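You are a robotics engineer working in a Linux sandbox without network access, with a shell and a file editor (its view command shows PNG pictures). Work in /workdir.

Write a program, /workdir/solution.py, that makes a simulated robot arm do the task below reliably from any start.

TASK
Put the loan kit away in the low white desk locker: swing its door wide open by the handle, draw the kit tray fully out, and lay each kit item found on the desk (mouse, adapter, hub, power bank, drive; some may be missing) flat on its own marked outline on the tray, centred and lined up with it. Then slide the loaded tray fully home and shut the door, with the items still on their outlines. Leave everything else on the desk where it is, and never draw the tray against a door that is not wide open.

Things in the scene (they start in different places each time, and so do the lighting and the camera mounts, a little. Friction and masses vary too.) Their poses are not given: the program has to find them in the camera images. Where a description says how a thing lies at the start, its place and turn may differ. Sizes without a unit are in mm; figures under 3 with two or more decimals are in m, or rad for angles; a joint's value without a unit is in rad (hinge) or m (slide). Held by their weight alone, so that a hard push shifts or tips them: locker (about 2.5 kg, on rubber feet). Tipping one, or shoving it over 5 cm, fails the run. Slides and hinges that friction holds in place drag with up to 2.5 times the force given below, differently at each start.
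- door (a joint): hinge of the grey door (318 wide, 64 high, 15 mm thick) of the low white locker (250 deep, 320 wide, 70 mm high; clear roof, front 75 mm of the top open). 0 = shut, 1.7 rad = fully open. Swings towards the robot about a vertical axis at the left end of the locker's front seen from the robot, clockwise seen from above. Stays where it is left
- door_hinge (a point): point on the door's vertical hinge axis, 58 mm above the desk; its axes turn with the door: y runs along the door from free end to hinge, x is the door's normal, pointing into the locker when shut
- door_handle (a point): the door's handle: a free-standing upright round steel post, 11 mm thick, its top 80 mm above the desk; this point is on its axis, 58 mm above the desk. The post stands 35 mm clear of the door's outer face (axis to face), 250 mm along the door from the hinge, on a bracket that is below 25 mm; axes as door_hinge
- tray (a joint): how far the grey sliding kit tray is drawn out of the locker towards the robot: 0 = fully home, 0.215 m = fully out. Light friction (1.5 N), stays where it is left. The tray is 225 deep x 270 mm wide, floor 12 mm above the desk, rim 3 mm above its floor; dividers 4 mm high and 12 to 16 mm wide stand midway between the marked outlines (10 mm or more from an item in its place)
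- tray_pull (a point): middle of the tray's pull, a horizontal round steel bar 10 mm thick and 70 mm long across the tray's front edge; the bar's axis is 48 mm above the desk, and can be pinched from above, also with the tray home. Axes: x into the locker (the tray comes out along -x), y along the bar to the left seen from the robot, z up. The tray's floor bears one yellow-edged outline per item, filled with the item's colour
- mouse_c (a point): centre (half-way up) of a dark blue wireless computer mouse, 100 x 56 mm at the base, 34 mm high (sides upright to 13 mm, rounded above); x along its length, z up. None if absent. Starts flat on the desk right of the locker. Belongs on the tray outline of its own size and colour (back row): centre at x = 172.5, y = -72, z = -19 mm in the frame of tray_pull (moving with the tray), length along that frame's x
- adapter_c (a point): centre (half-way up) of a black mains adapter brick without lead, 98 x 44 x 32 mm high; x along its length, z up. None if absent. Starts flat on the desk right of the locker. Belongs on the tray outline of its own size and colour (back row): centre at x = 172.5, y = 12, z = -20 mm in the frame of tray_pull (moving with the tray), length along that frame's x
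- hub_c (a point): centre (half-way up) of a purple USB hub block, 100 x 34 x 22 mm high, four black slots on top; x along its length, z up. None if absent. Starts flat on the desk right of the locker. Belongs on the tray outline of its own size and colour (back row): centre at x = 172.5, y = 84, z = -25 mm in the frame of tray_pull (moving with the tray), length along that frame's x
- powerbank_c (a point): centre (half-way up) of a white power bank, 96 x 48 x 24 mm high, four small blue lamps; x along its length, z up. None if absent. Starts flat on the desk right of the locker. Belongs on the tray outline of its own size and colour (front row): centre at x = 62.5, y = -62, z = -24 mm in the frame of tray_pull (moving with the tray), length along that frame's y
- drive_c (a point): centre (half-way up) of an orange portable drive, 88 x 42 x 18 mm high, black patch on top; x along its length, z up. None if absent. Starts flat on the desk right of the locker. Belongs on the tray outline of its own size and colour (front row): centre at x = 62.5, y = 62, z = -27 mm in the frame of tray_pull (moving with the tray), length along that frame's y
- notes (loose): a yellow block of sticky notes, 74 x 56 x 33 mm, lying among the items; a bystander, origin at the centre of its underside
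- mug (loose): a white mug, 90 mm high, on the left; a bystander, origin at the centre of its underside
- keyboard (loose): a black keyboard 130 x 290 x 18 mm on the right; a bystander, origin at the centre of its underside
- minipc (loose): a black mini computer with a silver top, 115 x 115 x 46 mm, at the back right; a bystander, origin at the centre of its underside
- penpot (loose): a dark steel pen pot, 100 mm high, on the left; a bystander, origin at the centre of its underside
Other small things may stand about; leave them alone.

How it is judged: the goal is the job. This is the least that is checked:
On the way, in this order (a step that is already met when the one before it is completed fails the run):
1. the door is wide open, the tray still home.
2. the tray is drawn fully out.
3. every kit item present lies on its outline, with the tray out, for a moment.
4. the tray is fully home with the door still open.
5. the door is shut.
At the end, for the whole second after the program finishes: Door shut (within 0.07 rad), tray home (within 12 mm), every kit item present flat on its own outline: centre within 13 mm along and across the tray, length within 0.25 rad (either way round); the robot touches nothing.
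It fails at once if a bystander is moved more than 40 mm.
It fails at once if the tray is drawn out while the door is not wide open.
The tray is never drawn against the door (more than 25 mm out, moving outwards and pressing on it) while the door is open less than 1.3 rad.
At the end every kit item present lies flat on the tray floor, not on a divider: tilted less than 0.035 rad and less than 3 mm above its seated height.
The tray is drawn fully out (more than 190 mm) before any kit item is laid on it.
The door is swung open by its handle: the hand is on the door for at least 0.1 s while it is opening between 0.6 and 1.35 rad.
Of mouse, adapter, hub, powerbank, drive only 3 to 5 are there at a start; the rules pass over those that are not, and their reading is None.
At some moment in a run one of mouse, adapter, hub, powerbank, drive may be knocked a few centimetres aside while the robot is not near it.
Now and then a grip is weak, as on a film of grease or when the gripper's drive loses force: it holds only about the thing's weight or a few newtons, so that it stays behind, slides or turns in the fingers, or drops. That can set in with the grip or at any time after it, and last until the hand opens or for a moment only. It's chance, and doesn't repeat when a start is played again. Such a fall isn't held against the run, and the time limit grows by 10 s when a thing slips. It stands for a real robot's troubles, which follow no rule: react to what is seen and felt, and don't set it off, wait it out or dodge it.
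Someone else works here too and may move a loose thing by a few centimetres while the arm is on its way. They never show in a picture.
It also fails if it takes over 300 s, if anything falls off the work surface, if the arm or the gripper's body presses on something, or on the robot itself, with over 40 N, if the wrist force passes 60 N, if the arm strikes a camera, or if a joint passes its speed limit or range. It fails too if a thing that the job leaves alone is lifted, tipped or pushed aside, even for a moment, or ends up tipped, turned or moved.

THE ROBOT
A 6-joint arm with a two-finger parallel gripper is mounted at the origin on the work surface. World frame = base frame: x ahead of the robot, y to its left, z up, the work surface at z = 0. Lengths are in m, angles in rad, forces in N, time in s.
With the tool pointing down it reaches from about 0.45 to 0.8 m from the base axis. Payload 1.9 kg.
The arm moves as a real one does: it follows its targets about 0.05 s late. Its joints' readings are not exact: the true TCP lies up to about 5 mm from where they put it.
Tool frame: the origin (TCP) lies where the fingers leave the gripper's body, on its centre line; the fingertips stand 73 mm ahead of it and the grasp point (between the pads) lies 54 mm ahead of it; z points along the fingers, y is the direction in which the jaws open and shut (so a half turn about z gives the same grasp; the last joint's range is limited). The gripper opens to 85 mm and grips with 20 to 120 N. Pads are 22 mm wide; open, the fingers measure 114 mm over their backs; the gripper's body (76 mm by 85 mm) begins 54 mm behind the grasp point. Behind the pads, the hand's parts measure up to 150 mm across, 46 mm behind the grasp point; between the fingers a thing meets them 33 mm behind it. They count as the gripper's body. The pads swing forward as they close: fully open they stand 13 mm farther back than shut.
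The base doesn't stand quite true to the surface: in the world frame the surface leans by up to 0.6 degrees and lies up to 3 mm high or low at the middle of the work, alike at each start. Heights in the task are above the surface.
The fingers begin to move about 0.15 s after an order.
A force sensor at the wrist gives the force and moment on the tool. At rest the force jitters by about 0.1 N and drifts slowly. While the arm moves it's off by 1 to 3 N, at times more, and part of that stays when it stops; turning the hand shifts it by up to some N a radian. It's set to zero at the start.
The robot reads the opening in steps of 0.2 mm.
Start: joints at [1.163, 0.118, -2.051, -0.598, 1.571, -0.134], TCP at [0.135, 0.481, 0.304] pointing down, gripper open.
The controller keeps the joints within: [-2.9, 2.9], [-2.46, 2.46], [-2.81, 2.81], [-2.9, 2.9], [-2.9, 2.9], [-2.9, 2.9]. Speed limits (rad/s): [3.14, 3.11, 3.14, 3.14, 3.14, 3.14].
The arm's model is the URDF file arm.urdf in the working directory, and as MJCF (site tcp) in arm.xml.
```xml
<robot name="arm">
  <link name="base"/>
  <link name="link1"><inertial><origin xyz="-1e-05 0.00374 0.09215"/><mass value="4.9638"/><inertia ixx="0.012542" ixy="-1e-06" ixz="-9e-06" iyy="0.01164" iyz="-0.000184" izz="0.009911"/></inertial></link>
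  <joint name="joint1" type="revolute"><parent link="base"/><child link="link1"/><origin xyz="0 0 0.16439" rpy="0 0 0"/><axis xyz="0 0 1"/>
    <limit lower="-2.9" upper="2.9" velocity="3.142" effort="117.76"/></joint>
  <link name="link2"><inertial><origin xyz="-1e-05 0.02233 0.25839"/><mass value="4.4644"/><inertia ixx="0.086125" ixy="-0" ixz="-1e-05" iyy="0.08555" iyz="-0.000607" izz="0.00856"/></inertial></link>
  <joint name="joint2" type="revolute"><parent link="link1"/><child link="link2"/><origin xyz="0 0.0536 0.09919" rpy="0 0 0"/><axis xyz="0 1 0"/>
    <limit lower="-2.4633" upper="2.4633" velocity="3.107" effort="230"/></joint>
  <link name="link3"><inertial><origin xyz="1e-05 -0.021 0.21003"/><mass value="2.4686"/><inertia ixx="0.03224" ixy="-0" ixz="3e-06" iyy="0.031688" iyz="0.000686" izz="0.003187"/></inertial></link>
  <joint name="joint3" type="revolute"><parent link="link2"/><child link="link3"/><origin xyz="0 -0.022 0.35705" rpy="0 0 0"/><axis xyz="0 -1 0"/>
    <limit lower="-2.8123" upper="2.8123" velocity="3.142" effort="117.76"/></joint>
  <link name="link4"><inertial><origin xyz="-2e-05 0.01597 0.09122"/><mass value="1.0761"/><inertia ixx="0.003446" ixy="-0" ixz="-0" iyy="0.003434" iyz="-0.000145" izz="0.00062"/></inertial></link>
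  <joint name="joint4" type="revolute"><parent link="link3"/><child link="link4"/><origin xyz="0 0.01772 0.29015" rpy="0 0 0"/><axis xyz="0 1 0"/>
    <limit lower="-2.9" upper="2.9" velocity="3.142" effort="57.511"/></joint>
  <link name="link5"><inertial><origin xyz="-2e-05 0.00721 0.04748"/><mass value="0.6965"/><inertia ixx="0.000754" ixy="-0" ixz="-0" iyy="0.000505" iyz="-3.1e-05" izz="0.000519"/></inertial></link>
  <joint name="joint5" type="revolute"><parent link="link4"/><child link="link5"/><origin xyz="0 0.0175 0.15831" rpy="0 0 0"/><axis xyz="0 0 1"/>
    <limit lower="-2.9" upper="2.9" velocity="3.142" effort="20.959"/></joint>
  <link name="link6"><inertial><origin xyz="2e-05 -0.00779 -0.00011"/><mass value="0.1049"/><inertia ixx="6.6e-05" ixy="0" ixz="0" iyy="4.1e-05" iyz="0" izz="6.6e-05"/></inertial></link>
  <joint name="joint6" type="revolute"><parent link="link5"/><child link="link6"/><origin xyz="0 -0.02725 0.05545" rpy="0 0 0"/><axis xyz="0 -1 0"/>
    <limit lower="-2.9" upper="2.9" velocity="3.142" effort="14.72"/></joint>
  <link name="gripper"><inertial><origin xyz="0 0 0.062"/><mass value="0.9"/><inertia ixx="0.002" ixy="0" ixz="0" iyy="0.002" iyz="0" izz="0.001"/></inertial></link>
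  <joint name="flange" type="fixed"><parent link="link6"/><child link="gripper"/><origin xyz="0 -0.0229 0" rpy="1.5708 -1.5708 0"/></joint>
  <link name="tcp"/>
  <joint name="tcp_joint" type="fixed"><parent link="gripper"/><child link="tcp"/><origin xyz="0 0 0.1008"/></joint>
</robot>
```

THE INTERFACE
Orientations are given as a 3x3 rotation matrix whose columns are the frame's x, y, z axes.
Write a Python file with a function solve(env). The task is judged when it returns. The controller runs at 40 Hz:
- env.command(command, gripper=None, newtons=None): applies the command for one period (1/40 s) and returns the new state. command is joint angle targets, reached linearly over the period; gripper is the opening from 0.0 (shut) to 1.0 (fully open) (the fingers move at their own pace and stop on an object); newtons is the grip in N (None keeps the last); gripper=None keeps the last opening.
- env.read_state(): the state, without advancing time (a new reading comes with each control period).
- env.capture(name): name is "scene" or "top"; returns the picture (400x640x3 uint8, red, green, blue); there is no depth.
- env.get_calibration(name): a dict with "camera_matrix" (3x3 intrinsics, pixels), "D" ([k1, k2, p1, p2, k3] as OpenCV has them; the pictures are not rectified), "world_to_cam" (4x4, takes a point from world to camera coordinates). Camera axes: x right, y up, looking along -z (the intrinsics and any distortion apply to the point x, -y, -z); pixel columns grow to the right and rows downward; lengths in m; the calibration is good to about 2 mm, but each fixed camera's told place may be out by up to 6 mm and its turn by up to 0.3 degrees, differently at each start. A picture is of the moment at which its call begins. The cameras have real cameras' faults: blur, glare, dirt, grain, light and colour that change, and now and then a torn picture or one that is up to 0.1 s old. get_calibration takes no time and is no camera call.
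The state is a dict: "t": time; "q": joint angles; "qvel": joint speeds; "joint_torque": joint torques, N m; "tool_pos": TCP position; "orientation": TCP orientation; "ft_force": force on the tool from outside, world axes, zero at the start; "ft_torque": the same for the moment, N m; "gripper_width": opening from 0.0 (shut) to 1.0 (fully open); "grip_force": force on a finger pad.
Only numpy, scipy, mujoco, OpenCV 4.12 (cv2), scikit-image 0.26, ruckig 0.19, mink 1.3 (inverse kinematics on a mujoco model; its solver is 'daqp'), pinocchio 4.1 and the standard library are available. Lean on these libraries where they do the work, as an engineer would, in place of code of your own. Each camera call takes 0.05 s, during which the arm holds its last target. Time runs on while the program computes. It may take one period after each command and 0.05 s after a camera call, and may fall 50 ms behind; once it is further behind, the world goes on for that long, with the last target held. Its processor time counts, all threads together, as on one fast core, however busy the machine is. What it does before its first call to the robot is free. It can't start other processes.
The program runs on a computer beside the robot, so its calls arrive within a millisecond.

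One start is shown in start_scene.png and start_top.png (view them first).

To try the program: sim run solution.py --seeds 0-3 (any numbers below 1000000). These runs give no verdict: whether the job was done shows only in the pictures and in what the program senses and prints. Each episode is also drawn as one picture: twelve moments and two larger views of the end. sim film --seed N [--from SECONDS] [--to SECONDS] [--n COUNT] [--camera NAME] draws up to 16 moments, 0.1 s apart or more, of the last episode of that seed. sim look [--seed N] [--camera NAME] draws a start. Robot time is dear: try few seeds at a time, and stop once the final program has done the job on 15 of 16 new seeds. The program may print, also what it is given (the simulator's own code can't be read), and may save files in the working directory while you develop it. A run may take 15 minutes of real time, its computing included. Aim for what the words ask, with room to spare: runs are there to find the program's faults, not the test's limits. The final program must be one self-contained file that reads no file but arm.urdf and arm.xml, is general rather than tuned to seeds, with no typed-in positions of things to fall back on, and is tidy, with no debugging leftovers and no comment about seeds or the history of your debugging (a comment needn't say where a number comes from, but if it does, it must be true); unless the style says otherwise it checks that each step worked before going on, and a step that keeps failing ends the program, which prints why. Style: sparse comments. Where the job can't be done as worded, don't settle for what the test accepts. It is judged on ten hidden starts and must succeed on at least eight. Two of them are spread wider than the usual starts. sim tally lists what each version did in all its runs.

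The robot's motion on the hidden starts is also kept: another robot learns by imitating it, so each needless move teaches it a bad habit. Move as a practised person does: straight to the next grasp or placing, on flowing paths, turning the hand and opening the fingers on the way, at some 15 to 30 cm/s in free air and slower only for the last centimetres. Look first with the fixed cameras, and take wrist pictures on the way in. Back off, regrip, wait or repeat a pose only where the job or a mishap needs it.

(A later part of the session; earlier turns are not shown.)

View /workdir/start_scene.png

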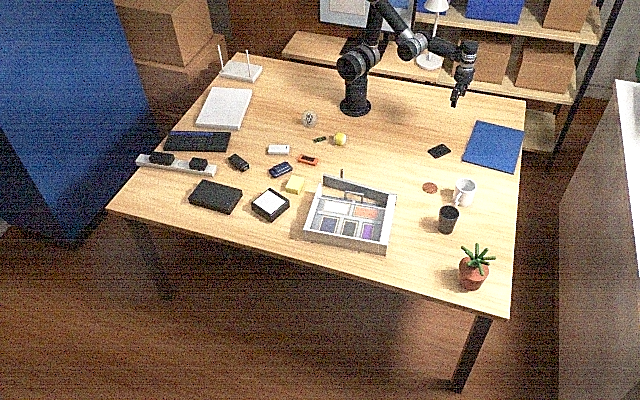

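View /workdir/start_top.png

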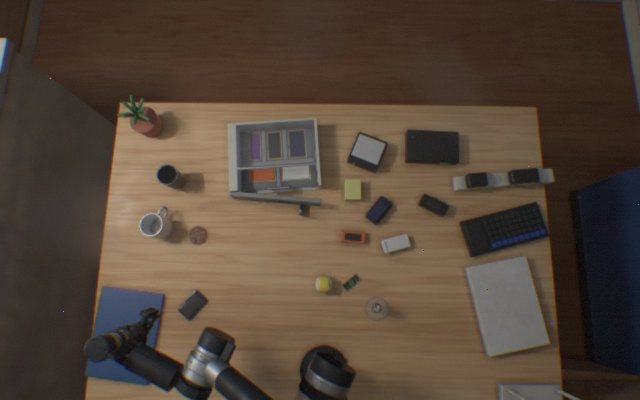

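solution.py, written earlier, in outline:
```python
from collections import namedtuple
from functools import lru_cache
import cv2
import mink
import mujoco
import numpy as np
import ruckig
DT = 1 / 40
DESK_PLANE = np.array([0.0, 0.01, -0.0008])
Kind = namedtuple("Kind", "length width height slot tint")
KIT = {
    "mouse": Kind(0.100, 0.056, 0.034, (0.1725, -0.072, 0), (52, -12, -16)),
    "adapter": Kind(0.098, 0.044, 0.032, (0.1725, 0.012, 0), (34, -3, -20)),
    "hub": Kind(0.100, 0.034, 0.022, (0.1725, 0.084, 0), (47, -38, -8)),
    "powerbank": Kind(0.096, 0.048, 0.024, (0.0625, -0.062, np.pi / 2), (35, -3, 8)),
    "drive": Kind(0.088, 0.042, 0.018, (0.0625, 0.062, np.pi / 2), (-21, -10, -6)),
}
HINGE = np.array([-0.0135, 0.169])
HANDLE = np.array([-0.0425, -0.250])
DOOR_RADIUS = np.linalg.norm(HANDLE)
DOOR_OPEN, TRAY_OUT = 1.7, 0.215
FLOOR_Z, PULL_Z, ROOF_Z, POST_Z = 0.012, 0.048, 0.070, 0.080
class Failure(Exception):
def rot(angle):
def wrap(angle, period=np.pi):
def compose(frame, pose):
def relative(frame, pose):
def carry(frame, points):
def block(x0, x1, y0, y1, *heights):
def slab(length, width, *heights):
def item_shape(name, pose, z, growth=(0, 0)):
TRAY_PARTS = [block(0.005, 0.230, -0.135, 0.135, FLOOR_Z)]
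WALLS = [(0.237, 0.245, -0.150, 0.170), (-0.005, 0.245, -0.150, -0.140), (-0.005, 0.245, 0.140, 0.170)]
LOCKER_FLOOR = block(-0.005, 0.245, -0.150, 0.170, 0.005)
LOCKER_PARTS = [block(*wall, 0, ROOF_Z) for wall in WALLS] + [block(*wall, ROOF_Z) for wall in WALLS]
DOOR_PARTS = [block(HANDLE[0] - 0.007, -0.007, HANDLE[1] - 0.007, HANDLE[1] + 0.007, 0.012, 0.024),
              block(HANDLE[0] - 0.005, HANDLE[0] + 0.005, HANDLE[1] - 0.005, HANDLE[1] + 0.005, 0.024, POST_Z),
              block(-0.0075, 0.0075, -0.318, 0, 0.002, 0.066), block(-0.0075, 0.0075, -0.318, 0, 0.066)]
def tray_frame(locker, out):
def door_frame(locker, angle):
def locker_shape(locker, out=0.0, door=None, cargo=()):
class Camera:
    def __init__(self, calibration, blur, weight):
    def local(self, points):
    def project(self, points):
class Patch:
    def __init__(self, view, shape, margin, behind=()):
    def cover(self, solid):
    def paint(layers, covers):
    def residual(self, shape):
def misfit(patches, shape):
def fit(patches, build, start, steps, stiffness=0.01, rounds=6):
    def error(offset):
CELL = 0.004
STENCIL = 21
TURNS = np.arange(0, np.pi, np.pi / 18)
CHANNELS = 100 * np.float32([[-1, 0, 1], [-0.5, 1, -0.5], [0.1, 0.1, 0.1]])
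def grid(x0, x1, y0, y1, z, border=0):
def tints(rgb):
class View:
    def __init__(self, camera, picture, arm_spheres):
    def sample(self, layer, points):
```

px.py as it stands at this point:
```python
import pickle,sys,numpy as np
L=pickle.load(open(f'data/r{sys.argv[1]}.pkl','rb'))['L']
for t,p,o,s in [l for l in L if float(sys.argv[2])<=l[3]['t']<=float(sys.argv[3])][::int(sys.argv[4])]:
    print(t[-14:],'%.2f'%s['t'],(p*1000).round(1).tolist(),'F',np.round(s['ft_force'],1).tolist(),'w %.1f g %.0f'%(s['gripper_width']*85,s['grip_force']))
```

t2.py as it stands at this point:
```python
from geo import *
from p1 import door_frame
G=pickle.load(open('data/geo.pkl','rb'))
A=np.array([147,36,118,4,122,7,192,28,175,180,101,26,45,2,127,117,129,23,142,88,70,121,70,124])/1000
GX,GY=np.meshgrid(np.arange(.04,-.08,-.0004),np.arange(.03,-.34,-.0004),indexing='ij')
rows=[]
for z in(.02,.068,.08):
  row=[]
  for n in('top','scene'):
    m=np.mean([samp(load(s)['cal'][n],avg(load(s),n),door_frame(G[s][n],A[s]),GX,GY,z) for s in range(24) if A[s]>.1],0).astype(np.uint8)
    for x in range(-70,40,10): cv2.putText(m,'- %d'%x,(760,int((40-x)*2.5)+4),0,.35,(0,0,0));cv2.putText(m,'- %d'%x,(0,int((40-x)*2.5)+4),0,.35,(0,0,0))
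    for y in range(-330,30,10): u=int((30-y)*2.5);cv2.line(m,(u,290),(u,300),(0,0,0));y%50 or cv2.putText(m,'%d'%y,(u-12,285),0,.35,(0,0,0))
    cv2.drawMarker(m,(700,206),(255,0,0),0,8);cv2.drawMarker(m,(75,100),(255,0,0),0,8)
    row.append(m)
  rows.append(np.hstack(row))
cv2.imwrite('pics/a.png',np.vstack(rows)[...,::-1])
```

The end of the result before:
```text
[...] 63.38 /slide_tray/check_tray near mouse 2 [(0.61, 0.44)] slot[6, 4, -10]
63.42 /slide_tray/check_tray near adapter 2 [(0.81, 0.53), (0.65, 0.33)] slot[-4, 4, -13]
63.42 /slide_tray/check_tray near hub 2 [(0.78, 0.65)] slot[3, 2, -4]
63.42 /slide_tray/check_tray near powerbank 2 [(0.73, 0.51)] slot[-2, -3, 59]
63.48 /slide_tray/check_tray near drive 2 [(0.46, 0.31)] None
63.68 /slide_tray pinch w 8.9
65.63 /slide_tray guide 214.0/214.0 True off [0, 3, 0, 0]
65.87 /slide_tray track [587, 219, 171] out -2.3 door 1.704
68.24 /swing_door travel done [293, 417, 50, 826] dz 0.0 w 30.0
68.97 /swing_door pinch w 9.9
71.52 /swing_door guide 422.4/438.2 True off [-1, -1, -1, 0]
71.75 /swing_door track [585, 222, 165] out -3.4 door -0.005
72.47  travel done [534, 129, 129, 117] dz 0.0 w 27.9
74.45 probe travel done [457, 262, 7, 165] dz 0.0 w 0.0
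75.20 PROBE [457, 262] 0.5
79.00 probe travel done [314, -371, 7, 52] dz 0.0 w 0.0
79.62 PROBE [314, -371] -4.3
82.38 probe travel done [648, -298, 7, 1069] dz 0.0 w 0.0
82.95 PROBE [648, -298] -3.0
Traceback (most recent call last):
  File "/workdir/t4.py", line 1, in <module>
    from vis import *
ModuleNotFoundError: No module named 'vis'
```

```bash
cd /workdir; sed -i 's/from vis/from solution/' t4.py; cat > vw.py <<'E'
from solution import *
import pickle,sys
R=pickle.load(open(f'data/r{sys.argv[1]}.pkl','rb'));cols=[]
for t in map(float,sys.argv[2:]):
    col=[]
    for n in('top','scene'):
        e=min((e for e in R['I'] if e['n']==n and e['sc']),key=lambda e:abs(e['t']-t));c=Camera(R['cal'][n],1,1);c.shift=e['shift']
        S=Scene.__new__(Scene);S.__dict__.update(e['sc']);v=View(c,e['im'],e['sp'])
        o=c.project(carry(S.tray,[.14,0,0])).round().astype(int)-62;k=5
        im=cv2.resize(e['im'][o[1]:o[1]+124,o[0]:o[0]+124],None,fx=k,fy=k,interpolation=cv2.INTER_CUBIC)
        m=cv2.resize(v.clear[o[1]:o[1]+124,o[0]:o[0]+124],None,fx=k,fy=k);cv2.drawContours(im,cv2.findContours(m,1,1)[0],-1,(0,255,255))
        for so in S.shapes(S.items)+[carry(S.locker,p) for p in LOCKER_PARTS[3:]]+[carry(door_frame(S.locker,S.door),DOOR_PARTS[i]) for i in(1,3)]: cv2.polylines(im,[((cv2.convexHull(c.project(so))-o+.5)*k-.5).round().astype(np.int32)],True,(255,0,0))
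        cv2.putText(im,'%.1f'%e['t'],(5,20),0,.6,(0,0,0),2);col.append(im)
    cols.append(np.vstack(col))
cv2.imwrite('pics/a.png',np.hstack(cols)[...,::-1])
E
python3 vw.py 1 15.1 43.1 48.1; sim film --seed 1 --from 61.9 --to 63 --n 1 --camera top; python3 px.py 1 50.6 51.1 1;python3 px.py 1 68.2 71.6 4
```

View /workdir/pics/a.png

View /workdir/pics/film_29_1.png

```text
picture: /workdir/pics/part_0_1.png
ay/pick/travel 50.62 [524.2, 325.2, 31.6, 159.5] F [-0.0, -0.1, 1.0] w 50.1 g 0
ay/pick/travel 50.64 [524.2, 325.2, 30.1, 159.5] F [-0.6, 0.4, 0.7] w 50.1 g 0
ay/pick/travel 50.67 [524.2, 325.2, 28.6, 159.5] F [-0.3, -0.0, 0.7] w 50.1 g 0
ay/pick/travel 50.69 [524.2, 325.2, 27.1, 159.5] F [-0.3, 0.1, 0.1] w 50.1 g 0
ay/pick/travel 50.72 [524.2, 325.2, 25.6, 159.5] F [-0.8, 0.1, 0.3] w 50.1 g 0
ay/pick/travel 50.74 [524.2, 325.2, 24.1, 159.5] F [-0.8, -0.8, -0.1] w 50.1 g 0
ay/pick/travel 50.77 [524.2, 325.2, 22.6, 159.5] F [-1.4, -0.4, -0.1] w 50.1 g 0
ay/pick/travel 50.79 [524.2, 325.2, 21.2, 159.5] F [-0.9, -0.2, 0.3] w 50.1 g 0
ay/pick/travel 50.82 [524.2, 325.2, 20.1, 159.5] F [-0.6, 0.3, 0.2] w 50.1 g 0
ay/pick/travel 50.84 [524.2, 325.2, 19.4, 159.5] F [-0.8, -0.2, 0.2] w 50.1 g 0
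ay/pick/travel 50.87 [524.2, 325.2, 19.1, 159.5] F [0.0, 0.1, 0.3] w 50.1 g 0
ay/pick/travel 50.89 [524.2, 325.2, 19.0, 159.5] F [-1.8, 0.7, 13.5] w 50.1 g 6
ay/pick/travel 50.92 [524.2, 325.2, 19.0, 159.5] F [-8.3, -2.7, 12.8] w 50.1 g 6
y/pick/recover 50.94 [524.2, 325.2, 19.0, 159.5] F [-10.2, -4.9, 9.9] w 50.1 g 5
y/pick/recover 50.97 [524.2, 325.2, 19.0, 159.5] F [-10.2, -6.0, 8.9] w 50.1 g 5
y/pick/recover 50.99 [524.2, 325.2, 19.0, 159.5] F [-0.9, 1.1, 6.6] w 47.6 g 2
y/pick/recover 51.02 [524.2, 325.2, 19.0, 159.5] F [-1.8, 0.4, 3.3] w 44.1 g 1
y/pick/recover 51.04 [524.2, 325.2, 19.0, 159.5] F [-0.7, 0.1, 0.6] w 40.6 g 0
y/pick/recover 51.07 [524.2, 325.2, 19.0, 159.5] F [-0.8, 0.1, -0.0] w 36.9 g 0
y/pick/recover 51.09 [524.2, 325.2, 19.0, 159.5] F [-0.7, 0.2, 0.6] w 39.1 g 0
ng_door/travel 68.22 [293.3, 416.8, 50.0, 825.9] F [0.5, -0.3, 0.1] w 30.0 g 0
ing_door/pinch 68.32 [293.3, 416.8, 50.0, 825.9] F [-0.1, 0.1, 0.2] w 27.5 g 0
ing_door/pinch 68.42 [293.3, 416.8, 50.0, 825.9] F [18.6, -7.5, -2.8] w 13.2 g 7
ing_door/pinch 68.52 [293.7, 416.4, 50.0, 825.9] F [5.5, -2.1, -1.2] w 9.9 g 24
ing_door/pinch 68.62 [294.2, 415.9, 50.0, 825.9] F [5.4, -2.2, -1.2] w 9.9 g 24
ing_door/pinch 68.72 [294.8, 415.5, 50.0, 825.9] F [5.2, -2.6, -1.4] w 9.9 g 24
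ing_door/pinch 68.82 [295.3, 414.9, 50.0, 825.9] F [5.7, -1.0, -2.1] w 9.9 g 24
ing_door/pinch 68.92 [295.6, 414.6, 50.0, 825.9] F [2.9, -0.1, -0.5] w 9.9 g 24
ing_door/guide 69.02 [295.8, 414.5, 50.0, 825.9] F [-0.2, 0.3, 1.6] w 9.9 g 24
ing_door/guide 69.12 [295.4, 412.6, 50.3, 823.6] F [-2.7, 1.8, 1.3] w 9.9 g 24
ing_door/guide 69.22 [294.3, 405.2, 50.3, 814.7] F [-2.1, 2.6, -2.0] w 9.9 g 24
ing_door/guide 69.32 [293.1, 391.8, 50.1, 797.0] F [-3.9, 2.4, -1.5] w 9.9 g 24
ing_door/guide 69.42 [292.6, 373.0, 50.0, 769.3] F [-2.5, 0.6, -0.6] w 9.9 g 24
ing_door/guide 69.52 [293.6, 353.0, 49.9, 735.7] F [-5.0, 3.3, 0.5] w 9.9 g 24
ing_door/guide 69.62 [296.1, 333.2, 50.0, 698.1] F [-4.5, -0.1, 2.0] w 9.9 g 24
ing_door/guide 69.72 [300.1, 313.6, 50.3, 656.8] F [-4.2, 0.9, 1.6] w 9.9 g 24
ing_door/guide 69.82 [305.8, 294.4, 50.5, 612.3] F [-7.3, 0.9, 1.3] w 9.9 g 24
ing_door/guide 69.92 [312.8, 275.7, 50.5, 565.5] F [-8.0, 0.5, 1.4] w 9.9 g 24
ing_door/guide 70.02 [321.3, 257.6, 50.8, 517.0] F [-3.1, -0.1, 1.1] w 9.9 g 24
ing_door/guide 70.12 [331.5, 240.4, 50.7, 468.2] F [-0.3, 1.9, -1.8] w 9.9 g 24
ing_door/guide 70.22 [343.2, 224.1, 50.2, 419.9] F [0.9, 3.2, -7.2] w 9.9 g 23
ing_door/guide 70.32 [356.4, 209.1, 49.4, 373.3] F [-1.9, 1.5, -3.0] w 9.9 g 23
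ing_door/guide 70.42 [370.3, 194.7, 48.9, 329.3] F [-3.0, 2.7, -1.5] w 9.9 g 24
ing_door/guide 70.52 [385.5, 181.8, 48.8, 288.8] F [1.0, 3.9, -0.9] w 9.9 g 24
ing_door/guide 70.62 [401.8, 170.1, 48.7, 252.2] F [-0.8, -1.4, -1.0] w 9.9 g 24
ing_door/guide 70.72 [418.8, 159.6, 48.8, 220.0] F [-0.8, 3.3, -2.4] w 9.9 g 23
ing_door/guide 70.82 [436.7, 150.7, 48.6, 192.3] F [-1.6, 0.4, 0.2] w 9.9 g 23
ing_door/guide 70.92 [455.2, 143.1, 48.7, 169.0] F [-2.8, 2.0, 0.1] w 9.9 g 21
ing_door/guide 71.02 [474.2, 137.1, 48.6, 150.1] F [-0.9, 3.6, -0.5] w 9.9 g 20
ing_door/guide 71.12 [493.8, 132.7, 48.6, 135.3] F [-2.0, 1.1, 1.0] w 9.7 g 19
ing_door/guide 71.22 [512.3, 129.9, 48.7, 124.9] F [-1.4, 2.0, -1.1] w 9.3 g 19
ing_door/guide 71.32 [525.8, 129.1, 48.5, 119.4] F [-1.0, 4.2, 0.6] w 9.1 g 19
ing_door/guide 71.42 [533.4, 129.1, 48.7, 117.0] F [-0.8, 2.9, 0.5] w 8.9 g 18
ing_door/guide 71.52 [534.3, 129.3, 48.9, 116.7] F [-16.3, -3.2, 18.3] w 8.9 g 23
```

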